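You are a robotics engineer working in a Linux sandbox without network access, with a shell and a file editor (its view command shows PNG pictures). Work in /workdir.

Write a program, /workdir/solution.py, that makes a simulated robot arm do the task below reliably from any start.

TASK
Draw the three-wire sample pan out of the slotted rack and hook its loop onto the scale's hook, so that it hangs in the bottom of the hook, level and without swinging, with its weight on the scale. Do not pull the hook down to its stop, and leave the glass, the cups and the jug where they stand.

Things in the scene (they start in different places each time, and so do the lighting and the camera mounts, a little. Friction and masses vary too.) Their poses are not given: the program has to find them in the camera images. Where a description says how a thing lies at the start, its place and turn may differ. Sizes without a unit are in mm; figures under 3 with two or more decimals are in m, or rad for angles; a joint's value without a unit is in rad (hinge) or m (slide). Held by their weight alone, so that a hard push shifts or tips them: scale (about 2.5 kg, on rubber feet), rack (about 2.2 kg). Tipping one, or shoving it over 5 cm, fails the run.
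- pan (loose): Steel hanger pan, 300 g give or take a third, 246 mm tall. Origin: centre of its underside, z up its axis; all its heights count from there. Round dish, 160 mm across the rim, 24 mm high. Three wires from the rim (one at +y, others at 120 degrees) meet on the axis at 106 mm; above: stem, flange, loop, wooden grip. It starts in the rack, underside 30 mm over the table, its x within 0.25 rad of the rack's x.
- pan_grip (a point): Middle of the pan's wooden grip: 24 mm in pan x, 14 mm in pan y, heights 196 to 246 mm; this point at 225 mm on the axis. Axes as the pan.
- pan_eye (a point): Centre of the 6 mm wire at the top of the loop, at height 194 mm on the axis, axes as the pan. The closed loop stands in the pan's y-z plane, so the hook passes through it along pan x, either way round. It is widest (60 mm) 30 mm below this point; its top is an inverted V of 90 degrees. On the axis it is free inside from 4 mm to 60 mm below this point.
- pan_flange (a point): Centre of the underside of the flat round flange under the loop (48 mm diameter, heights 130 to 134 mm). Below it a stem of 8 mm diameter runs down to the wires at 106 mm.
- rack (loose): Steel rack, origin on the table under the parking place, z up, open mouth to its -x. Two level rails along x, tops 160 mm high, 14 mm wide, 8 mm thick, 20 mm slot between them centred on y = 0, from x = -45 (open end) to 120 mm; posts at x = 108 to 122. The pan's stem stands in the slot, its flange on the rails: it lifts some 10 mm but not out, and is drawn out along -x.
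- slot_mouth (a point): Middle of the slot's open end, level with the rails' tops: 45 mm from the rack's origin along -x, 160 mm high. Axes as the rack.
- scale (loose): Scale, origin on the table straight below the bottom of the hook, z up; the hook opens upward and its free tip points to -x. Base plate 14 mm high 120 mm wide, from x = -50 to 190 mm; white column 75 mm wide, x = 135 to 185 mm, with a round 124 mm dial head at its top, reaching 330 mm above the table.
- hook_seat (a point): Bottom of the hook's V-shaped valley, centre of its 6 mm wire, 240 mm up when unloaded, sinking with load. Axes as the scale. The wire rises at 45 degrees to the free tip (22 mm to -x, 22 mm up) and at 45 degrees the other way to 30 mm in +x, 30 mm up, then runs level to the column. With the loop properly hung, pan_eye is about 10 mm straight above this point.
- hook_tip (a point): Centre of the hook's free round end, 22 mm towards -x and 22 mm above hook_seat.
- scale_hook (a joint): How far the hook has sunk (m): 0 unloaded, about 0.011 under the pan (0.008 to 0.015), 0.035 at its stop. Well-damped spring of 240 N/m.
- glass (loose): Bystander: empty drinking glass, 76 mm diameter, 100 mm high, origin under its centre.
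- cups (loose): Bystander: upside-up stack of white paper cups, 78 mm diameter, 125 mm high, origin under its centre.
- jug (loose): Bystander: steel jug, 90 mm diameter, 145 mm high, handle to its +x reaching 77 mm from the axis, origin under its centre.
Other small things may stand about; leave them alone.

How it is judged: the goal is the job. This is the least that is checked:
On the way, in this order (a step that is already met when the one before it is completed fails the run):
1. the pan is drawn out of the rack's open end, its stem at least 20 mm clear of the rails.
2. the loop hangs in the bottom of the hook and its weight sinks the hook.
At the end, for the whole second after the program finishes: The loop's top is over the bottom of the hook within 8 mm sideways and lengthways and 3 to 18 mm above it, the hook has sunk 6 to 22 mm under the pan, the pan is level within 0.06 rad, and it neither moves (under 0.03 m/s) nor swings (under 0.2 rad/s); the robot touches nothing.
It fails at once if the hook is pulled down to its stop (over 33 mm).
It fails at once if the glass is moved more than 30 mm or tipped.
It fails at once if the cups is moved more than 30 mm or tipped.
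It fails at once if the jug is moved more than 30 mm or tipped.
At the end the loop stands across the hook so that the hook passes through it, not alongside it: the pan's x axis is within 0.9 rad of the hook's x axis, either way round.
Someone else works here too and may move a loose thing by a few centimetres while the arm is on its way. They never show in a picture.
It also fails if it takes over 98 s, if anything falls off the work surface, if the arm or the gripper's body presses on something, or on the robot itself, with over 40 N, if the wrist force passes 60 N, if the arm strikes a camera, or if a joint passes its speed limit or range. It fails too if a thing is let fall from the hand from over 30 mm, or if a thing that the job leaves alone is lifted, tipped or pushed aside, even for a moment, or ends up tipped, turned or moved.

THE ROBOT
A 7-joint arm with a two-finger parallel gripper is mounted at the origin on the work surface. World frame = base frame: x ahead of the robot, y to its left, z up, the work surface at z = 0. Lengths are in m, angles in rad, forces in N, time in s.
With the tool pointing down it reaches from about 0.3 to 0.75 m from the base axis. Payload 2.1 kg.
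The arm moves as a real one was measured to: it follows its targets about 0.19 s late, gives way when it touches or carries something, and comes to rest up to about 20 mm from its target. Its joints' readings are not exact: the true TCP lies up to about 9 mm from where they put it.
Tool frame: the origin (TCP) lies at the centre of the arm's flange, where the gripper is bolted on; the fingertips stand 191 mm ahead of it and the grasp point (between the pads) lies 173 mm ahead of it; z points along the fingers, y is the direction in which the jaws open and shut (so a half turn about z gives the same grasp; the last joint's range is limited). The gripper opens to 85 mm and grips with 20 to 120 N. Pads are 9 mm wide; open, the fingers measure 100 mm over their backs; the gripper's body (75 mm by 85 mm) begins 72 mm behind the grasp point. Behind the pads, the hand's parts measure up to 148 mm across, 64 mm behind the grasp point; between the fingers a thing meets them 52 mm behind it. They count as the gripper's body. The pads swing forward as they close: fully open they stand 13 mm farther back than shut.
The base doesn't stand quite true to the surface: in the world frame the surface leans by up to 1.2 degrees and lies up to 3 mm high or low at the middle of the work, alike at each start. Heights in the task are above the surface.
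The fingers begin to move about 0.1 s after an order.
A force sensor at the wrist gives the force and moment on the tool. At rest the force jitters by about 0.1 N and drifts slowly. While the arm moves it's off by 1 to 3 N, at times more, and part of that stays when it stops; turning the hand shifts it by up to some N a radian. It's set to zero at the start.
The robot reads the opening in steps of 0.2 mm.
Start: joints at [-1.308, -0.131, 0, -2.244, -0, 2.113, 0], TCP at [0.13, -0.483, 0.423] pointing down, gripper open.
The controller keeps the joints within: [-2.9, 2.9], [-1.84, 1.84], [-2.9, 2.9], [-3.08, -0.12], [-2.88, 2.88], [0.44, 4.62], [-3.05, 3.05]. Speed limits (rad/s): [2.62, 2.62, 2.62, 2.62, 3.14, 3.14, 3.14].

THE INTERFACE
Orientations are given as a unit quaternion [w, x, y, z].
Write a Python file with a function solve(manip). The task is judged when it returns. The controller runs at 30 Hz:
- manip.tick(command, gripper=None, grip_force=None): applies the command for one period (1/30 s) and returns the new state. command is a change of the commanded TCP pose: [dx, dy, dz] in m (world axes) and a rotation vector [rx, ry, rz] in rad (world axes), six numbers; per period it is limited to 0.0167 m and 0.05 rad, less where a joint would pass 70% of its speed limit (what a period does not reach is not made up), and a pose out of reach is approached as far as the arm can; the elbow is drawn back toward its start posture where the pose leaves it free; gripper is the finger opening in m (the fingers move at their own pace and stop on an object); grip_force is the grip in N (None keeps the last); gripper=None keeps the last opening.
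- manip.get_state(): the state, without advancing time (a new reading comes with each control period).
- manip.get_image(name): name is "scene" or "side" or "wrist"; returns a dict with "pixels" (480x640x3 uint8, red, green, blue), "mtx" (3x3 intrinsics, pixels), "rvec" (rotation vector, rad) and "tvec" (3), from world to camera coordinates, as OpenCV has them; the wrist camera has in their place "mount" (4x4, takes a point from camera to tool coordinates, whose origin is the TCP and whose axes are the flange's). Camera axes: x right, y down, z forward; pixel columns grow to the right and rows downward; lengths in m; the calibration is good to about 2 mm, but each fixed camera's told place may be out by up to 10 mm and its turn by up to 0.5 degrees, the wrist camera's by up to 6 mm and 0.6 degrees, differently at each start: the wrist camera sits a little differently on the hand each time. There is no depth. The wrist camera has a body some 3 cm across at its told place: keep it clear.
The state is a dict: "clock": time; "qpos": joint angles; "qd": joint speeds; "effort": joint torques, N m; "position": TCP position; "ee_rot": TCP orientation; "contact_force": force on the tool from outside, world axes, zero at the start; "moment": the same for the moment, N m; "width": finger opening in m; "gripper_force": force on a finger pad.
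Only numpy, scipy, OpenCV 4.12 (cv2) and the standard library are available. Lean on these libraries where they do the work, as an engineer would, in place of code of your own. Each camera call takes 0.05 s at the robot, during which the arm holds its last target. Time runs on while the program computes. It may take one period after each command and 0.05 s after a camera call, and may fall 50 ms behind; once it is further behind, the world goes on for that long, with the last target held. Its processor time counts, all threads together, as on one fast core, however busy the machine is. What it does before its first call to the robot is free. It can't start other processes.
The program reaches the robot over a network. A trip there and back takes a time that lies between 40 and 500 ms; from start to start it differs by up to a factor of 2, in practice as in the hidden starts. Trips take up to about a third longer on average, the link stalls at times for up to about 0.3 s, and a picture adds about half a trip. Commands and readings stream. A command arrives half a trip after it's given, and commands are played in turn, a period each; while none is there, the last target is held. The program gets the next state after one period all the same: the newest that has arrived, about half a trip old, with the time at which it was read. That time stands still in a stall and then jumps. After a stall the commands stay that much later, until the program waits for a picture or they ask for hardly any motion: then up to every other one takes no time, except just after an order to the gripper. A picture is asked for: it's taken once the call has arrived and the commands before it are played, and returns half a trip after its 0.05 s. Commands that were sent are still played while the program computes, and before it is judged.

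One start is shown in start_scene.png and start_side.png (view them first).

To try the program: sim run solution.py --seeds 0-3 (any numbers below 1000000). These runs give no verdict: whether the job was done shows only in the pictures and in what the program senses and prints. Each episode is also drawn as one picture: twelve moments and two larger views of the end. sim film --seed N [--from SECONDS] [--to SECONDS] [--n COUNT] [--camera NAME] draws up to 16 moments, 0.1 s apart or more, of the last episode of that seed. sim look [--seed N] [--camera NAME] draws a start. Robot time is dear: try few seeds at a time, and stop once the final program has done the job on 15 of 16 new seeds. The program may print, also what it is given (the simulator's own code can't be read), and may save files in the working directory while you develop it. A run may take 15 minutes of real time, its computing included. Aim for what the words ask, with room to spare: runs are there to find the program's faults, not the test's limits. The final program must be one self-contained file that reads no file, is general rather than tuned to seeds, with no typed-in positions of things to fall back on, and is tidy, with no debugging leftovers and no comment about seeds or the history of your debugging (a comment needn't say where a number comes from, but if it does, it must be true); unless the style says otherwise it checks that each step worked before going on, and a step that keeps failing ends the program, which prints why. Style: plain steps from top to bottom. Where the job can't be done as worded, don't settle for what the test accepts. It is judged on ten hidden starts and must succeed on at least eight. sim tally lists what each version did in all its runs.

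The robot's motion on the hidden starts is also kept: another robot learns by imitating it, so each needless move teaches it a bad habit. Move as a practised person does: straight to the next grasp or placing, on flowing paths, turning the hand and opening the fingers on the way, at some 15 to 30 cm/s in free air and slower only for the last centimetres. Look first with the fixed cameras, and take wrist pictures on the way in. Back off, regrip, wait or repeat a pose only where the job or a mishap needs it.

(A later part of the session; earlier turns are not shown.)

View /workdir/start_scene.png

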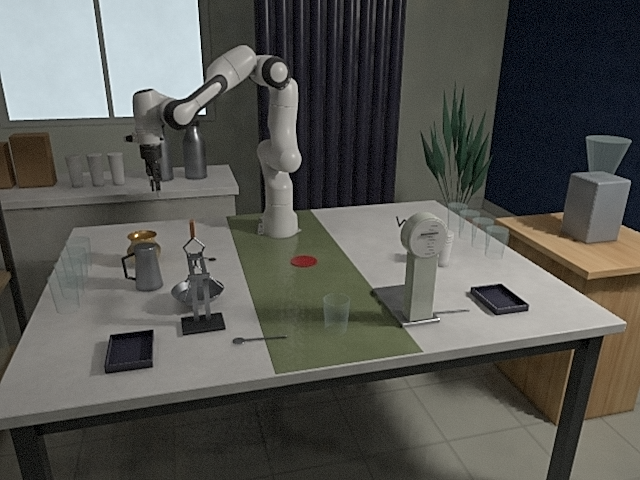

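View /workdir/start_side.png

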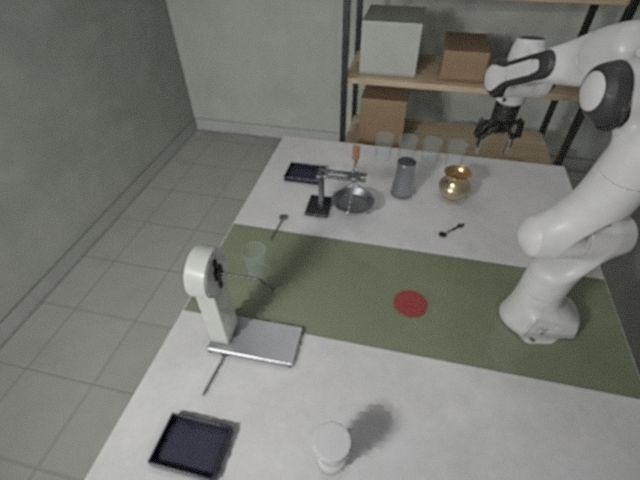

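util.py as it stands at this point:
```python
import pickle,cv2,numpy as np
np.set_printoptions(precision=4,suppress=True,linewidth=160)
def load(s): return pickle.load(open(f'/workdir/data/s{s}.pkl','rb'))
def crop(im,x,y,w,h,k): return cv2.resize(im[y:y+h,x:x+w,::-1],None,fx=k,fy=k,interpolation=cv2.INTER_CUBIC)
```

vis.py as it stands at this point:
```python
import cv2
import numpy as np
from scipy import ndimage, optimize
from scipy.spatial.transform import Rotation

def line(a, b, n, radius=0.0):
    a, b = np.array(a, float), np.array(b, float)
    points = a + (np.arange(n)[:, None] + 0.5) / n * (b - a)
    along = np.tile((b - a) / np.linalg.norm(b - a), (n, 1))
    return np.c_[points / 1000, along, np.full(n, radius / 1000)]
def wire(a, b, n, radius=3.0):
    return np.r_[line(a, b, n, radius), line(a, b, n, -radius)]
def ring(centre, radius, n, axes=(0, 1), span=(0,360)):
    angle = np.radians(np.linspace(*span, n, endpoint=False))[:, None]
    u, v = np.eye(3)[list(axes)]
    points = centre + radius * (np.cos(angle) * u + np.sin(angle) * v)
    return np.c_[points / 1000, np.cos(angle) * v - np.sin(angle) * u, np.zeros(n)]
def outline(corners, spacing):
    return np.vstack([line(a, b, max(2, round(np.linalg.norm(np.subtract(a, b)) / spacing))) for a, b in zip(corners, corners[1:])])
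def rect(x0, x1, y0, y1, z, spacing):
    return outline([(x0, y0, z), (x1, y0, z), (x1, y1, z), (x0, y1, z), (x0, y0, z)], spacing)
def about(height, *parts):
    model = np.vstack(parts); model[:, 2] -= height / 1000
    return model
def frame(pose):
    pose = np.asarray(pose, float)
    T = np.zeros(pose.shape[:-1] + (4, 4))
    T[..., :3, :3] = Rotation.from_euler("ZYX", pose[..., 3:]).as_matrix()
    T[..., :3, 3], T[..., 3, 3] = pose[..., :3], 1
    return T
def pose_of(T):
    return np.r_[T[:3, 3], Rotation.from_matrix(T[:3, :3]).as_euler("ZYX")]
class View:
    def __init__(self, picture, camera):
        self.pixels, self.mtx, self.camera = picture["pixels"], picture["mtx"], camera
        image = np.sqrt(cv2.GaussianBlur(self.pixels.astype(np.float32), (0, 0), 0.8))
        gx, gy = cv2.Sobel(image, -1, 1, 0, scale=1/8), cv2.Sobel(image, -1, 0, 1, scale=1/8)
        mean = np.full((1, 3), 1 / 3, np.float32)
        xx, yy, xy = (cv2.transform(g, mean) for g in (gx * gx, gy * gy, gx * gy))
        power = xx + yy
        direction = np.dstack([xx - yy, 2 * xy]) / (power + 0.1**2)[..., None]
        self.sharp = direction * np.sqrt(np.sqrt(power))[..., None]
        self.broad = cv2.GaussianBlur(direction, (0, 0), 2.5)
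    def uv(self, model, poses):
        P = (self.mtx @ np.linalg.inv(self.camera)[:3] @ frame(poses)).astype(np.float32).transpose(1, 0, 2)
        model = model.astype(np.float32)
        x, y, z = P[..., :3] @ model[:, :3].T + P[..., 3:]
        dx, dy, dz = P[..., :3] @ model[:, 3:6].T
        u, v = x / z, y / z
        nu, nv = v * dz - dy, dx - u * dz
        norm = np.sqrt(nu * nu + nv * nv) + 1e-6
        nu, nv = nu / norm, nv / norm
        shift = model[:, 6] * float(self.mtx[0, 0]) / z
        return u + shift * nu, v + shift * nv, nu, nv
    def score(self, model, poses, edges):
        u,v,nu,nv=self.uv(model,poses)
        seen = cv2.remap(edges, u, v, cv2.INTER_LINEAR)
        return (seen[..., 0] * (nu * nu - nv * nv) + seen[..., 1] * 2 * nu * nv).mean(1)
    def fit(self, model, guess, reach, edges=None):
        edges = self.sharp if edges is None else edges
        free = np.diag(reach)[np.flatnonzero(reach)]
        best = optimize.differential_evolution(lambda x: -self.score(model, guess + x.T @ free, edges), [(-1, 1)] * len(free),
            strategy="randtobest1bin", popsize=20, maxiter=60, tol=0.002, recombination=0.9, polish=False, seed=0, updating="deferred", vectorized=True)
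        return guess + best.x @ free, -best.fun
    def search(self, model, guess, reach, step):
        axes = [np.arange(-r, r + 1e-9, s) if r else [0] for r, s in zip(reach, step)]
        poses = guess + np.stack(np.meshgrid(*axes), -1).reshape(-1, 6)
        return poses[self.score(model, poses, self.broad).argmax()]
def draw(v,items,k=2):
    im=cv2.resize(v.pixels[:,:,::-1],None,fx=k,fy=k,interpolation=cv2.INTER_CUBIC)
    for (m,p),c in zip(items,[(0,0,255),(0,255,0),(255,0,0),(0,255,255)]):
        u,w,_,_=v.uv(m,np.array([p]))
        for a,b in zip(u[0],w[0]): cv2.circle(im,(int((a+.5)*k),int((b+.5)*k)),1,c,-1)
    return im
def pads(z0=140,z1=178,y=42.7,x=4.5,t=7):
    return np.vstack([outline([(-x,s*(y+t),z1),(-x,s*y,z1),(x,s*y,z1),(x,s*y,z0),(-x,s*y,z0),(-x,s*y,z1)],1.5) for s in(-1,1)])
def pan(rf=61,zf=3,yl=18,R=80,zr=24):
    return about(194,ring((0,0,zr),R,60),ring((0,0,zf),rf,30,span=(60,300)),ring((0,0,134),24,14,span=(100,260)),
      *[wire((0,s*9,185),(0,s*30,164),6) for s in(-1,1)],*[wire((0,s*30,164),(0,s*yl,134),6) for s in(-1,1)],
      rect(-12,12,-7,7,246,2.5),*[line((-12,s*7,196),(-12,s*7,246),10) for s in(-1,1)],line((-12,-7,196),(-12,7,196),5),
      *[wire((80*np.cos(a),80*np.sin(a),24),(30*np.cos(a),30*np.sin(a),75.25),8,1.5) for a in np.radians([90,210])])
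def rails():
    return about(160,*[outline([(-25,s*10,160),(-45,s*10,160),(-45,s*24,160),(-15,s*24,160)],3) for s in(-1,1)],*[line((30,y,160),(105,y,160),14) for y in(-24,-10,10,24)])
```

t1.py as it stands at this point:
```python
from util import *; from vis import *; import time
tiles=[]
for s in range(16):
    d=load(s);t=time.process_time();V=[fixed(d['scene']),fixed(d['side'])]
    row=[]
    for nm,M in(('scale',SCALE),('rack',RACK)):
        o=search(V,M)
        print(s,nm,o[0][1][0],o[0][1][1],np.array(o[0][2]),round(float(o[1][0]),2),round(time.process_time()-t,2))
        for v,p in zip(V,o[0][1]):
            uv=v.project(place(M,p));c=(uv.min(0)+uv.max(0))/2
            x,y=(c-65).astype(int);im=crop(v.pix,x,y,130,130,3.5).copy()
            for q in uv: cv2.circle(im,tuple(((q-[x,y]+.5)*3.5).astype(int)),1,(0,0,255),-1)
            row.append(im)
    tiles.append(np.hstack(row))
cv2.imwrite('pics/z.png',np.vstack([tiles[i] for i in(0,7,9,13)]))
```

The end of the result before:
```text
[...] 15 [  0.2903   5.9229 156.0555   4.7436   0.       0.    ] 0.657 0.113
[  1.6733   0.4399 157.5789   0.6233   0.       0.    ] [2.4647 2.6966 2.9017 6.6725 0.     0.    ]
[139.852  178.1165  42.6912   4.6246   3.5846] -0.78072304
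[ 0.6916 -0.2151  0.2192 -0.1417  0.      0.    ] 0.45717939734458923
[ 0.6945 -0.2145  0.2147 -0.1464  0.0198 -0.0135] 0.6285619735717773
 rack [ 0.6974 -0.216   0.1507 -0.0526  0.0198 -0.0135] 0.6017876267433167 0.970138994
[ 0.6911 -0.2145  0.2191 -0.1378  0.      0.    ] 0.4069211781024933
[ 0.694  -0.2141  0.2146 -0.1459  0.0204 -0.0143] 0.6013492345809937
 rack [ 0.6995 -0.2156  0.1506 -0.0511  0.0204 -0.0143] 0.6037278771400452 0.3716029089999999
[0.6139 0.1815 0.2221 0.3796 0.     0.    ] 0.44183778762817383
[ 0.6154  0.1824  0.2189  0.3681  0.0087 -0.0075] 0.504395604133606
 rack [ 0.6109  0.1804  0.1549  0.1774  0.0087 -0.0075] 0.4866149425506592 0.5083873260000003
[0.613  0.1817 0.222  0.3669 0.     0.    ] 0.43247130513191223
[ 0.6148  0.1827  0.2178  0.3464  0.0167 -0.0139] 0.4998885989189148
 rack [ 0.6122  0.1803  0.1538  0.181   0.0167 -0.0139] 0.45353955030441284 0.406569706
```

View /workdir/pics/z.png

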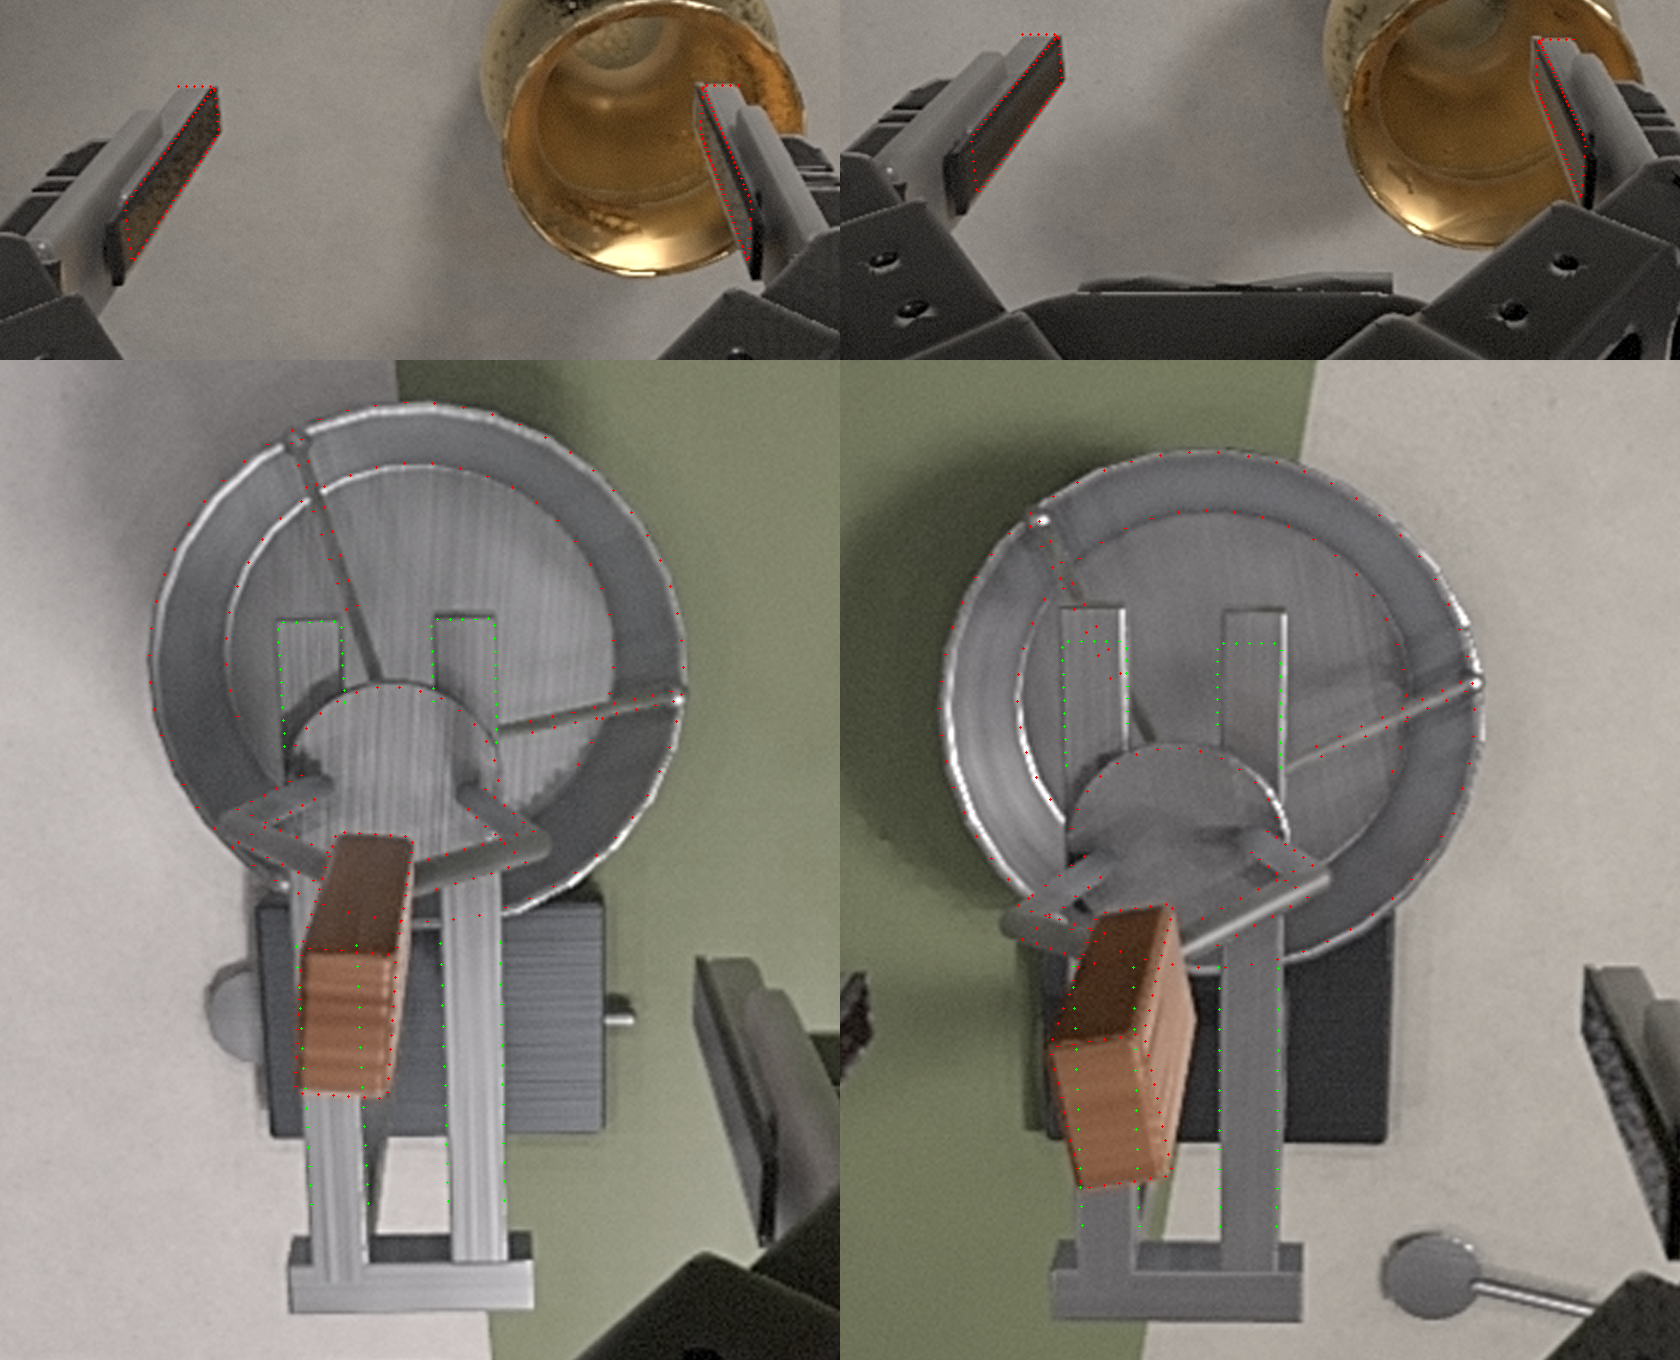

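```bash
cd /workdir; cat > rec.py <<'E'

import pickle as _pk, hashlib as _h
_solve=solve
NOTES=[]
class _Rec:
    def __init__(s,m): s.m=m;s.log=[];s.pics=[]
    def tick(s,c,gripper=None,grip_force=None):
        st=s.m.tick(c,gripper=gripper,grip_force=grip_force);s.log.append((np.array(c),gripper,st,ARM[0].aim.copy()));return st
    def get_state(s): return s.m.get_state()
    def get_image(s,n):
        im=s.m.get_image(n);s.pics.append((n,im,s.m.get_state(),len(s.log)));return im
ARM=[];FITS=[]
_ai=Arm.__init__
def _init(s,*a): ARM.append(s);_ai(s,*a)
Arm.__init__=_init
_fit=View.fit
def _f(s,model,*a,**k):
    p,q=_fit(s,model,*a,**k);FITS.append((len(REC.pics)-1,s.camera.copy(),model,p,q));print('   fit',len(REC.pics)-1,len(model),p.round(4),round(float(q),3));return p,q
View.fit=_f
def solve(m):
    global REC
    np.set_printoptions(precision=4,suppress=True,linewidth=160)
    REC=r=_Rec(m)
    try: _solve(r)
    finally:
        if 'EXTRA' in globals(): EXTRA(r)
        h=_h.md5(r.pics[0][1]['pixels'].tobytes()).hexdigest()[:6];print('rec',h)
        _pk.dump((r.log,r.pics,FITS),open(f'/workdir/data/r_{h}.pkl','wb'))
E
cat > run.sh <<'E'
#!/bin/bash
cd /workdir; cat ${2:-solution.py} rec.py $3 > dev.py; sim run dev.py --seeds $1 > run.log; cat run.log
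python3 - <<'P'
import re,os
for s,h in re.findall(r'seed (\d+): .*?rec (\w+)',open('run.log').read(),re.S): os.rename(f'data/r_{h}.pkl',f'data/r{s}.pkl')
P
E
chmod +x run.sh
cat > solution.py <<'E'
"""Draw the hanger pan out of its rack and hang it on the scale's hook."""
from collections import deque

import cv2
import numpy as np
from scipy import ndimage, optimize
from scipy.spatial.transform import Rotation

cv2.setNumThreads(1)

RATE = 30
PITCH = -np.radians(30)
GRASP_FRAME = np.array([[1, 0, 0, 0], [0, -1, 0, 0], [0, 0, -1, 0.173], [0, 0, 0, 1]])
SURFACE = np.eye(4)


class Failure(Exception):
    """A step did not work; the message says why."""


# ---------------------------------------------------------------- poses

def frame(pose):
    """4x4 matrices of poses (x, y, z, yaw, pitch, roll)."""
    pose = np.asarray(pose, float)
    matrix = np.zeros(pose.shape[:-1] + (4, 4))
    matrix[..., :3, :3] = Rotation.from_euler("ZYX", pose[..., 3:]).as_matrix()
    matrix[..., :3, 3], matrix[..., 3, 3] = pose[..., :3], 1
    return matrix


def pose_of(matrix):
    return np.r_[matrix[:3, 3], Rotation.from_matrix(matrix[:3, :3]).as_euler("ZYX")]


def shifted(pose, x=0.0, y=0.0, z=0.0):
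    """The pose moved along its heading, to the left of that, and up."""
    return pose + np.r_[Rotation.from_euler("z", pose[3]).apply([x, y, z]), 0, 0, 0]


def grid(centre, reach, step):
    """Poses on a grid about a centre; reach and step are for x, y, z and yaw."""
    axes = [np.arange(-r, r + 1e-9, s) if r else [0] for r, s in zip(reach, step)]
    return centre + np.stack(np.meshgrid(*axes, [0], [0], indexing="ij"), -1).reshape(-1, 6)


# ---------------------------------------------------------------- edge models

def line(a, b, count, radius=0.0):
    a, b = np.array(a, float), np.array(b, float)
    points = a + (np.arange(count)[:, None] + 0.5) / count * (b - a)
    along = np.tile((b - a) / np.linalg.norm(b - a), (count, 1))
    return np.c_[points / 1000, along, np.full(count, radius / 1000)]


def wire(a, b, count, radius=3.0):
    return np.r_[line(a, b, count, radius), line(a, b, count, -radius)]


def ring(centre, radius, count, axes=(0, 1), span=(0, 360)):
    angle = np.radians(np.linspace(*span, count, endpoint=False))[:, None]
    u, v = np.eye(3)[list(axes)]
    points = centre + radius * (np.cos(angle) * u + np.sin(angle) * v)
    return np.c_[points / 1000, np.cos(angle) * v - np.sin(angle) * u, np.zeros(count)]


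def outline(corners, spacing):
    return np.vstack([line(a, b, max(2, round(np.linalg.norm(np.subtract(a, b)) / spacing)))
                      for a, b in zip(corners, corners[1:])])


def rect(x0, x1, half_width, z, spacing):
    y = half_width
    return outline([(x0, -y, z), (x1, -y, z), (x1, y, z), (x0, y, z), (x0, -y, z)], spacing)


def model(origin_height, *parts):
    edges = np.vstack(parts)
    edges[:, 2] -= origin_height / 1000
    return edges


SIDES = (-1, 1)
SCALE_FAR = model(
    240, outline([(-22, 0, 262), (0, 0, 240), (30, 0, 270), (125, 0, 270)], 9),
    rect(-50, 190, 60, 14, 26),
    *[ring((x, 0, 268), 62, 12, axes=(1, 2)) for x in (135, 185)],
    *[line((x, s * 37.5, 20), (x, s * 37.5, 205), 5) for x in (135, 185) for s in SIDES])
RACK_FAR = model(
    160, rect(85, 160, 60, 12, 20), ring((0, 0, 54), 80, 20),
    *[line((-45, y, 158), (120, y, 158), 7) for y in (-24, -10, 10, 24)],
    *[line((115, y, 20), (115, y, 150), 4) for y in (-24, -10, 10, 24)])
PADS = model(
    0, *[outline([(-4.5, s * 49, -5), (-4.5, s * 42.7, -5), (4.5, s * 42.7, -5), (4.5, s * 42.7, 36),
                  (-4.5, s * 42.7, 36), (-4.5, s * 42.7, -5)], 1.5) for s in SIDES])
PAN = model(
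    194, ring((0, 0, 24), 80, 60), ring((0, 0, 3), 61, 30), ring((0, 0, 134), 24, 14, span=(100, 260)),
    *[wire((0, s * 9, 185), (0, s * 30, 164), 8) for s in SIDES],
    *[wire((0, s * 30, 164), (0, s * 18, 134), 8) for s in SIDES],
    *[wire((80 * np.cos(a), 80 * np.sin(a), 24), (30 * np.cos(a), 30 * np.sin(a), 75), 8, 1.5)
      for a in np.radians([90, 210])],
    rect(-12, 12, 7, 246, 2.5),
    outline([(-12, -7, 246), (-12, -7, 196), (-12, 7, 196), (-12, 7, 246)], 4))
RAILS = model(
    160, *[outline([(-25, s * 10, 160), (-45, s * 10, 160), (-45, s * 24, 160), (-15, s * 24, 160)], 3)
           for s in SIDES],
    *[line((30, y, 160), (105, y, 160), 14) for y in (-24, -10, 10, 24)])


# ---------------------------------------------------------------- seeing

class View:
    """A picture as a map of edge directions, with the place of its camera."""

    def __init__(self, picture, camera):
        self.mtx, self.camera = picture["mtx"], camera
        self.pixels = picture["pixels"]
        image = np.sqrt(cv2.GaussianBlur(picture["pixels"].astype(np.float32), (0, 0), 0.8))
        gx, gy = cv2.Sobel(image, -1, 1, 0, scale=1 / 8), cv2.Sobel(image, -1, 0, 1, scale=1 / 8)
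        mean = np.full((1, 3), 1 / 3, np.float32)
        xx, yy, xy = (cv2.transform(g, mean) for g in (gx * gx, gy * gy, gx * gy))
        power = (xx + yy)[..., None]
        direction = np.dstack([xx - yy, 2 * xy]) / (power + 0.01)
        self.sharp = direction * np.sqrt(np.sqrt(power))
        self.broad = cv2.GaussianBlur(direction, (0, 0), 2.5)

    def project(self, edges, poses):
        """Pixels and image normals of a model's edge points, one row per pose."""
        to_image = self.mtx @ np.linalg.inv(self.camera)[:3] @ frame(poses)
        to_image, edges = to_image.astype(np.float32).transpose(1, 0, 2), edges.astype(np.float32)
        x, y, z = to_image[..., :3] @ edges[:, :3].T + to_image[..., 3:]
        dx, dy, dz = to_image[..., :3] @ edges[:, 3:6].T
        u, v = x / z, y / z
        nu, nv = v * dz - dy, dx - u * dz
        length = np.sqrt(nu * nu + nv * nv) + 1e-6
        nu, nv = nu / length, nv / length
        flank = edges[:, 6] * float(self.mtx[0, 0]) / z
        return u + flank * nu, v + flank * nv, nu, nv

    def score(self, edges, poses, edge_map):
        """How well the picture's edges lie along the model's, for each pose."""
        u, v, nu, nv = self.project(edges, poses)
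        seen = cv2.remap(edge_map, u, v, cv2.INTER_LINEAR)
        return (seen[..., 0] * (nu * nu - nv * nv) + seen[..., 1] * 2 * nu * nv).mean(1)

    def pick(self, edges, poses):
        return poses[self.score(edges, poses, self.broad).argmax()]

    def fit(self, edges, guess, reach):
        """The best pose within reach of the guess, and its score."""
        free = np.diag(reach)[np.flatnonzero(reach)]
        best = optimize.differential_evolution(
            lambda x: -self.score(edges, guess + x.T @ free, self.sharp), [(-1, 1)] * len(free),
            strategy="randtobest1bin", popsize=20, maxiter=60, tol=0.002, recombination=0.9,
            polish=False, seed=0, updating="deferred", vectorized=True)
        return guess + best.x @ free, -best.fun


def fixed_view(manip, name):
    picture = manip.get_image(name)
    to_camera = np.eye(4)
    to_camera[:3, :3], to_camera[:3, 3] = cv2.Rodrigues(picture["rvec"])[0], picture["tvec"]
    return View(picture, np.linalg.inv(to_camera @ SURFACE))


def find_on_table(views, edges, height):
    """Search the arm's reach for a thing that faces the robot, in both fixed cameras."""
    poses = grid([0.54, 0, height, 0, 0, 0], (0.24, 0.495, 0, 0.9), (0.015, 0.015, 0, 0.15))
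    shape = [len(np.unique(poses[:, i])) for i in (0, 1, 3)]
    scores = [view.score(edges, poses, view.broad).reshape(shape) for view in views]
    total = sum(s + ndimage.maximum_filter(s, (3, 3, 1)) for s in scores)
    peaks = np.flatnonzero(total == ndimage.maximum_filter(total, 5))
    candidates = []
    for peak in peaks[np.argsort(-total.ravel()[peaks])[:5]]:
        near = grid(poses[peak], (0.028, 0.028, 0, 0.16), (0.004, 0.004, 0, 0.04))
        scores = [view.score(edges, near, view.sharp) for view in views]
        candidates.append((np.mean([s.max() for s in scores]), [near[s.argmax()] for s in scores]))
    quality, found = max(candidates, key=lambda c: c[0])
    # Each camera is trusted across its line of sight.
    rays = [(p[:3] - view.camera[:3, 3]) for p, view in zip(found, views)]
    across = np.array([[-r[1], r[0]] for r in rays])
    pose = np.mean(found, 0)
    pose[:2] = np.linalg.solve(across, [a @ p[:2] for a, p in zip(across, found)])
    return pose, quality


# ---------------------------------------------------------------- moving

class Arm:
    """Leads the grasp point along smooth paths and trims out the arm's sag and friction."""

    WEIGHT = np.array([1, 1, 1, 0.2, 0.2, 0.2])
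    GAIN = 1.5

    def __init__(self, manip):
        self.manip = manip
        self.state = manip.get_state()
        self.aim = self.pose()
        self.sent = self.flange()
        self.trail = deque([self.aim] * 24, maxlen=24)
        self.trim = np.zeros(6)

    def flange(self):
        matrix = np.eye(4)
        matrix[:3, :3] = Rotation.from_quat(np.roll(self.state["ee_rot"], -1)).as_matrix()
        matrix[:3, 3] = self.state["position"]
        return matrix

    def pose(self):
        return pose_of(np.linalg.inv(SURFACE) @ self.flange() @ GRASP_FRAME)

    def step(self, aim, gripper=None, grip_force=None):
        self.aim = aim
        self.trail.append(aim)
        # The readings are late, so the error counts from the nearest of the recent aims.
        errors = np.array(self.trail) - self.pose()
        error = errors[np.linalg.norm(errors * self.WEIGHT, axis=1).argmin()]
        limit = 0.006 / self.WEIGHT
        self.trim = np.clip(self.trim + np.clip(error, -limit, limit) * self.GAIN / RATE, -4 * limit, 4 * limit)
        target = SURFACE @ frame(aim + self.trim) @ np.linalg.inv(GRASP_FRAME)
        turn = Rotation.from_matrix(target[:3, :3] @ self.sent[:3, :3].T).as_rotvec()
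        self.state = self.manip.tick(np.r_[target[:3, 3] - self.sent[:3, 3], turn],
                                     gripper=gripper, grip_force=grip_force)
        self.sent = target

    def move(self, *legs, gripper=None):
        """Run through (pose, speed) legs without stopping, with the corners rounded."""
        poses, times = [self.aim], [0.0]
        for pose, speed in legs:
            times.append(times[-1] + np.linalg.norm((pose - poses[-1]) * self.WEIGHT) / speed + 1e-3)
            poses.append(pose)
        ticks = np.arange(-8, times[-1] * RATE + 9) / RATE
        path = np.column_stack([np.interp(ticks, times, column) for column in np.transpose(poses)])
        for aim in ndimage.gaussian_filter1d(path, 4, axis=0, mode="nearest", radius=8):
            self.step(aim, gripper)

    def hold(self, seconds, gripper=None, grip_force=None):
        for _ in range(round(seconds * RATE)):
            self.step(self.aim, gripper, grip_force)

    def photograph(self):
        self.hold(0.3)
        picture = self.manip.get_image("wrist")
        self.state = self.manip.get_state()
        self.trail.extend([self.aim] * self.trail.maxlen)
        return picture


def solve(manip):
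    views = [fixed_view(manip, name) for name in ("scene", "side")]
    rack, q1 = find_on_table(views, RACK_FAR, 0.160)
    scale, q2 = find_on_table(views, SCALE_FAR, 0.240)
    print(rack, q1, scale, q2)
    arm = Arm(manip)
    tilt = np.array([0, 0, 0, 0, PITCH, 0])
    look = shifted(rack, x=-0.05, z=0.16) + tilt
    start = arm.aim
    over = start + 0.3 * (look - start); over[2] = 0.34
    before = start + 0.85 * (look - start); before[2] = 0.34
    arm.move((over, 0.28), (before, 0.28), (look, 0.2))
    picture = arm.photograph()
    mount = GRASP_FRAME_INV @ picture["mount"]
    view = View(picture, mount)
    pads = view.pick(PADS, grid(np.zeros(6), (0.009, 0.009, 0.008, 0), (0.001, 0.001, 0.002, 0)))
    pads, q = view.fit(PADS, pads, (0.002, 0.002, 0.004, 0.015, 0, 0))
    mount = np.linalg.inv(frame(pads)) @ mount
    view.camera = frame(arm.pose()) @ mount
    pan = view.pick(PAN, grid(shifted(rack, z=0.064), (0.064, 0.064, 0, 0.3), (0.004, 0.004, 0, 0.1)))
    pan, q = view.fit(PAN, pan, (0.015, 0.008, 0.015, 0.15, 0, 0))
    pan, q = view.fit(PAN, pan, (0.005, 0.003, 0.005, 0.05, 0.04, 0.04))
    rack = np.r_[pan[:2], pan[2] - 0.064, rack[3], pan[4:]]
    rack, q = view.fit(RAILS, rack, (0.016, 0.012, 0, 0.15, 0, 0))
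    grasp = np.r_[pan[:2], pan[2] + 0.033, pan[3], PITCH, 0]
    arm.move((shifted(grasp, x=-0.015, z=0.025), 0.12), (grasp, 0.06), gripper=0.045)
    arm.hold(0.6)
    print('pre', (arm.pose() - grasp) * 1e3, arm.state['contact_force'])
    arm.hold(1.0, 0.0, 60)
    print('closed', (arm.pose() - grasp) * 1e3, arm.state['contact_force'], arm.state['width'])
    out = shifted(np.r_[grasp[:3], rack[3:4], grasp[4:]], z=0.004)
    legs = [shifted(out, x=x, z=z) for x, z in ((0, 0), (-0.06, 0), (-0.1, 0.01))]
    for l in legs: l[3] = grasp[3]
    side = np.sign(rack[1] - scale[1])
    look = shifted(scale, x=-0.085, y=side * 0.05, z=0.046 + 0.033 + 0.015) + tilt
    mid = (legs[-1] + look) / 2; mid[2] = look[2]; mid[0] -= 0.02
    arm.move((legs[0], 0.03), (legs[1], 0.08), (legs[2], 0.15), (mid, 0.25), (look, 0.25))
    arm.photograph()
    arm.move((shifted(scale, x=-0.07, z=0.046 + 0.033) + tilt, 0.1))
    arm.photograph()

GRASP_FRAME_INV = np.linalg.inv(GRASP_FRAME)
E
cat > show.py <<'E'
from util import *; import solution as S, sys
def draw(im,cam_items,k=1):
    o=cv2.resize(im['pixels'][:,:,::-1],None,fx=k,fy=k,interpolation=cv2.INTER_CUBIC)
    for (cam,m,p),c in zip(cam_items,[(0,0,255),(0,255,0),(255,0,0),(0,255,255),(255,0,255)]*2):
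        u,w,_,_=S.View(im,cam).project(m,np.array([p]))
        for a,b in zip(u[0],w[0]): cv2.circle(o,(int((a+.5)*k),int((b+.5)*k)),1,c,-1)
    return o
def rec(s): return pickle.load(open(f'data/r{s}.pkl','rb'))
def poses(log):
    a=S.Arm.__new__(S.Arm);o=[]
    for l in log: a.state=l[2];o.append(a.pose())
    return np.array(o)
if __name__=='__main__':
    rows=[]
    for s in sys.argv[1].split(','):
        log,pics,fits=rec(s);row=[]
        for i in map(int,sys.argv[2].split(',')):
            it={len(m):(c,m,p) for j,c,m,p,q in fits if j==i}
            row.append(draw(pics[i][1],it.values()) if i<len(pics) else np.zeros((480,640,3),np.uint8))
        rows.append(np.hstack(row))
    cv2.imwrite('pics/z.png',np.vstack(rows))
E
cat > trace.py <<'E'
from show import *
log,pics,fits=rec(sys.argv[1]);P=poses(log);a,b,st=map(int,sys.argv[2:5]);print([p[3] for p in pics],len(log))
for i in range(a,min(b,len(log)),st):
    s=log[i][2];print(i,'%.2f'%s['clock'],(log[i][3][:3]*1e3).round(1),(P[i][:3]*1e3).round(1),((P[i]-log[i][3])[3:]*1e3).round(),s['contact_force'].round(1),round(s['width']*1e3,1))
E
./run.sh 0-1; python3 show.py 0,1 2,3,4
```

View /workdir/pics/z.png

```text
seed 0: ran (17.31 s, 0.82 s of it while the program computed)
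  peaks (forces smoothed over 0.04 s; joint_speed as a share of its limit): {'wrist_N': 3.64, 'joint_speed': 0.27}
  printed:
    [0.5914 0.1858 0.16   0.19   0.     0.    ] 0.5348658 [ 0.5878 -0.3045  0.24   -0.34    0.      0.    ] 0.36341348
       fit 2 140 [0.0037 0.0014 0.0045 0.0077 0.     0.    ] 0.869
       fit 2 260 [0.6086 0.1829 0.2275 0.3758 0.     0.    ] 0.475
       fit 2 260 [ 0.6112  0.1846  0.2255  0.3615  0.016  -0.0086] 0.548
       fit 2 100 [ 0.6022  0.1809  0.1615  0.1628  0.016  -0.0086] 0.555
    pre [-2.0825  1.88    3.1372 -0.8224 -0.6132 -2.5349] [-6.882  -5.5321 -2.8871]
    closed [ 0.3847  0.2601  3.4274  8.9738 -3.3466 -0.605 ] [-7.5767 -5.3952 -1.479 ] 0.012533
    rec c25bfc
seed 1: ran (17.25 s, 0.92 s of it while the program computed)
  peaks (forces smoothed over 0.04 s; joint_speed as a share of its limit): {'wrist_N': 4.32, 'joint_speed': 0.18}
  printed:
    [ 0.6839 -0.1977  0.16   -0.06    0.      0.    ] 0.45086145 [0.6041 0.2998 0.24   0.32   0.     0.    ] 0.43911988
       fit 2 140 [ 0.0031 -0.0046  0.0034  0.0074  0.      0.    ] 0.92
       fit 2 260 [ 0.6936 -0.2083  0.2241 -0.1475  0.      0.    ] 0.507
       fit 2 260 [ 0.6951 -0.2077  0.2227 -0.1575  0.0063 -0.0136] 0.665
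       fit 2 100 [ 0.6964 -0.2093  0.1587 -0.0582  0.0063 -0.0136] 0.61
    pre [ 0.8127  0.7582  2.4016 15.8474  1.7165 -0.1172] [-0.5643  5.1965  1.8251]
    closed [  2.2831  -0.9612   4.0139 -10.809   -3.4862  -0.1063] [-0.7829  5.36    2.4946] 0.012382
    rec 5ac463
seed 0 drawn, picture: /workdir/pics/film_20_0.png
seed 1 drawn, picture: /workdir/pics/film_20_1.png
2 run
```

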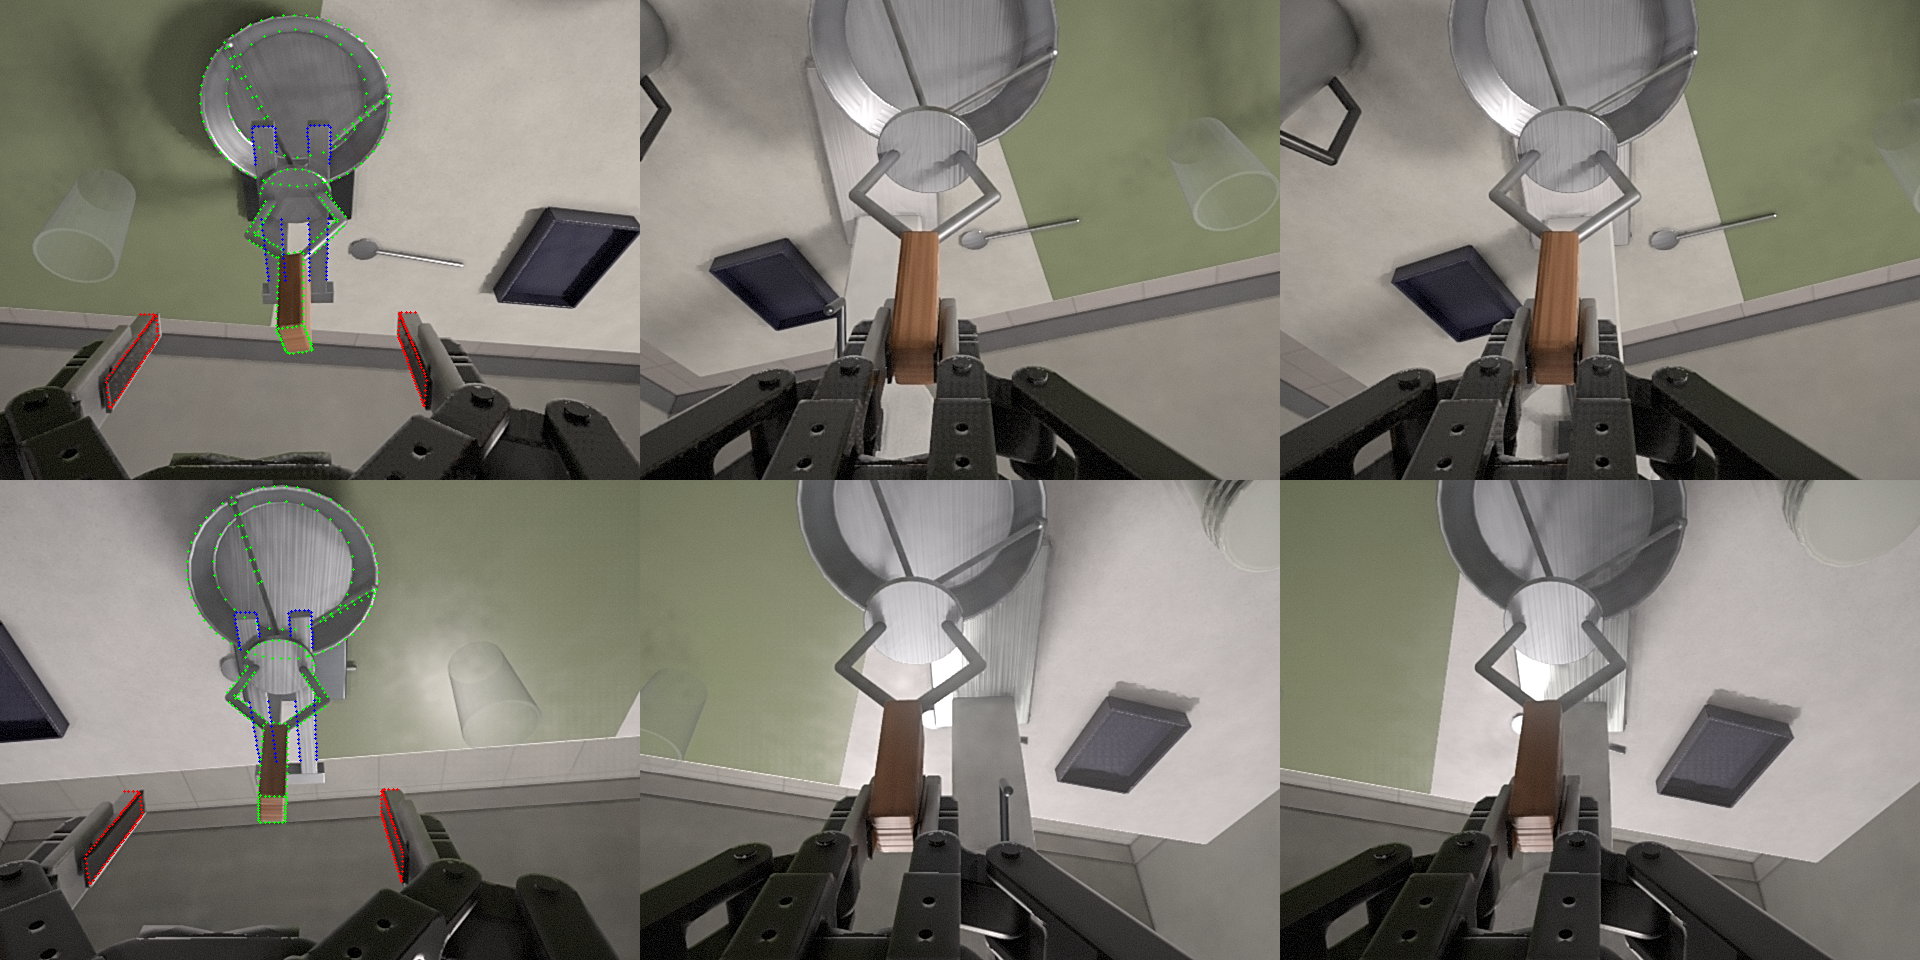

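```bash
cd /workdir; python3 trace.py 0 100 500 5
```

View /workdir/pics/film_20_0.png

```text
[0, 0, 124, 336, 379] 379
100 4.64 [524.5 147.9 325.8] [450.3  51.8 336. ] [-199.   52.  -17.] [-5.1 -3.1 -2.8] 85.5
105 4.85 [536.8 167.6 321.8] [476.   90.2 332.9] [-170.   42.   -1.] [-6.2 -4.5 -3.2] 85.5
110 5.00 [541.7 175.5 320.2] [492.6 113.1 328.8] [-140.   35.    3.] [-5.6 -4.7 -2.8] 85.5
115 5.17 [542.3 176.3 320. ] [510.7 138.  324.1] [-88.  24.   7.] [-6.9 -6.  -3.8] 85.5
120 5.35 [542.3 176.3 320. ] [526.  158.1 319.6] [-48.  18.  10.] [-6.3 -4.  -2.2] 85.5
125 6.35 [542.3 176.3 320. ] [542.1 170.8 320.6] [-25.  17.  11.] [-6.6 -4.3 -2.9] 85.5
130 6.53 [544.3 176.4 318.7] [542.1 170.7 320.5] [-31.  17.  11.] [-6.8 -4.4 -3.2] 85.5
135 6.68 [552.4 176.9 313.3] [542.1 170.8 320.6] [-56.  17.  11.] [-6.4 -4.5 -3.1] 85.5
140 6.85 [565.9 177.6 304.3] [542.  171.1 320.6] [-94.  17.   8.] [-6.3 -4.5 -2.9] 63.3
145 7.02 [580.4 178.4 294.5] [542.8 172.3 319.5] [-130.   16.    6.] [-7.2 -4.6 -2.6] 45.0
150 7.18 [593.  179.5 285. ] [548.6 174.5 315.7] [-157.    9.   11.] [-7.5 -4.  -2.1] 45.0
155 7.31 [601. 181. 276.] [556.6 176.1 309.8] [-149.    6.   13.] [-6.9 -4.3 -2.6] 45.0
160 7.51 [606.1 182.7 267.6] [573.7 176.1 297.6] [-92.   3.   2.] [-7.2 -4.7 -3.2] 45.0
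165 7.67 [609.7 184.1 261.2] [587.3 176.7 286.7] [-52.   3.  -3.] [-7.5 -5.3 -3.2] 45.0
170 7.86 [611.1 184.6 258.7] [597.3 179.5 276.1] [-29.   3.  -4.] [-6.2 -5.4 -2.2] 45.0
175 8.03 [611.2 184.6 258.5] [602.1 183.3 268.4] [-23.   2.  -1.] [-6.9 -5.3 -3.5] 45.0
180 8.17 [611.2 184.6 258.5] [604.9 185.6 263.4] [-18.   2.   0.] [-7.4 -5.4 -2.9] 45.0
185 8.35 [611.2 184.6 258.5] [607.5 186.6 260.6] [-9.  2. -2.] [-7.3 -5.9 -2.5] 45.0
190 8.52 [611.2 184.6 258.5] [608.8 186.6 261.3] [-2.  0. -2.] [-7.2 -5.2 -3. ] 45.0
195 8.68 [611.2 184.6 258.5] [609.7 186.2 262.2] [ 3. -2. -3.] [-7.  -5.7 -3.2] 45.0
200 8.85 [611.2 184.6 258.5] [610.4 185.6 262.7] [ 7. -3. -3.] [-7.1 -5.4 -3.3] 45.0
205 9.03 [611.2 184.6 258.5] [610.9 185.  262.6] [ 9. -4. -2.] [-7.  -5.6 -2.8] 42.6
210 9.16 [611.2 184.6 258.5] [611.2 184.5 262.1] [ 9. -3. -2.] [-6.9 -5.5 -2.9] 22.8
215 9.35 [611.2 184.6 258.5] [611.6 185.  262. ] [ 9. -4. -1.] [-7.5 -5.4 -1.8] 12.5
220 9.52 [611.2 184.6 258.5] [611.6 184.9 262. ] [ 9. -3. -1.] [-7.6 -5.4 -1.7] 12.5
225 9.68 [611.2 184.6 258.5] [611.6 184.9 261.9] [ 9. -3. -1.] [-7.5 -5.4 -1.3] 12.5
230 9.82 [610.9 184.6 259.4] [611.6 184.9 261.9] [ 9. -3. -0.] [-7.6 -5.5 -1.1] 12.5
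235 10.01 [607.4 184.  261.2] [611.6 184.9 261.9] [ 9. -3. -0.] [-7.7 -5.5 -0.6] 12.5
240 10.17 [597.8 182.4 262.4] [611.6 184.9 261.9] [ 9. -3. -0.] [-8.  -5.4 -0.3] 12.5
245 10.34 [585.  180.3 262.5] [611.6 184.9 261.9] [ 9. -3. -0.] [-7.8 -5.5 -0.4] 12.5
250 10.53 [571.8 178.2 262.5] [611.6 185.  261.9] [ 9. -4. -0.] [-7.7 -5.8 -0.6] 12.5
255 10.67 [557.6 175.8 263.1] [611.3 185.1 261.8] [ 9. -3. -0.] [-6.1 -5.9 -0.2] 12.5
260 10.84 [539.4 172.4 266.2] [606.7 184.7 261.4] [13. -7. -3.] [-5.3 -5.7 -1.3] 12.5
265 11.01 [521.1 161.7 272.7] [595.5 183.3 261.2] [31. -7. -6.] [-5.4 -5.5 -1. ] 12.5
270 11.19 [511.2 135.7 282.4] [579.4 180.7 261.2] [ 80.  -4. -10.] [-6.3 -4.8 -1.8] 12.5
275 11.36 [507.6  99.5 293.8] [562.1 177.1 262.1] [142.  -2. -10.] [-6.1 -5.7 -2.5] 12.5
280 11.52 [505.   61.9 305.4] [543.1 169.1 262.6] [192.   0.  -7.] [-7.2 -5.  -6.6] 12.5
285 11.67 [502.3  24.3 317.1] [527.6 151.9 265.1] [220.   7.   5.] [-7.6 -5.1 -5.7] 12.5
290 11.84 [500.6 -13.4 327.3] [519.6 116.9 276.7] [219.   8.  14.] [-7.7 -5.3 -5.5] 12.5
295 12.02 [502.  -51.7 332.9] [516.4  74.5 291.3] [214.   6.  16.] [-6.8 -5.5 -6.7] 12.5
300 12.17 [506.3 -90.6 334. ] [513.5  40.5 303. ] [223.   5.  17.] [-6.5 -4.5 -6.8] 12.5
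305 12.36 [ 511.4 -129.5  334. ] [508.4  -1.1 316. ] [220.   2.  16.] [-5.5 -2.4 -6.5] 12.5
310 12.49 [ 516.5 -168.4  334. ] [505.  -30.5 322.2] [238.  -2.  14.] [-7.3 -1.6 -5.6] 12.5
315 12.68 [ 521.1 -203.7  334. ] [501.8 -73.6 326.2] [225.  -8.  11.] [-6.7 -3.8 -6.1] 12.5
320 12.86 [ 523.7 -224.2  334. ] [ 500.7 -112.6  330. ] [192. -13.   8.] [-6.7 -2.8 -6.3] 12.5
325 13.03 [ 524.4 -228.9  334. ] [ 502.4 -149.5  332.3] [134. -12.   6.] [-5.1 -3.9 -5.9] 12.5
330 13.19 [ 524.4 -229.   334. ] [ 506.1 -184.7  333.5] [73. -9.  2.] [-5.3 -2.3 -5.4] 12.5
335 13.32 [ 524.4 -229.   334. ] [ 510.3 -205.8  334.1] [39. -7. -1.] [-4.5 -3.7 -5.8] 12.5
340 14.04 [ 524.3 -229.8  333.8] [ 520.8 -219.1  334.8] [21.  1. -7.] [-5.3 -1.9 -5.8] 12.5
345 14.22 [ 524.1 -235.5  332.1] [ 520.7 -219.3  334.7] [21.  2. -7.] [-5.2 -1.9 -5.8] 12.5
350 14.39 [ 523.4 -248.3  328.4] [ 520.7 -219.6  334.7] [20.  2. -8.] [-5.2 -2.  -5.8] 12.5
355 14.56 [ 522.7 -263.8  324. ] [ 520.6 -221.9  334.4] [17.  2. -9.] [-5.  -2.  -5.7] 12.5
360 14.71 [ 522.1 -275.9  320.5] [ 520.2 -227.1  333.2] [  9.   5. -10.] [-5.1 -1.7 -5.6] 12.5
365 14.87 [ 521.9 -280.7  319.1] [ 519.3 -236.6  330.3] [ -8.  10. -10.] [-5.4 -1.9 -6.6] 12.5
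370 15.04 [ 521.8 -281.2  319. ] [ 518.  -251.9  325.4] [-27.  18.  -3.] [-5.6 -1.9 -5.8] 12.5
375 15.22 [ 521.8 -281.2  319. ] [ 517.  -267.7  320.6] [-34.  25.   0.] [-4.8 -2.3 -6.1] 12.5
```

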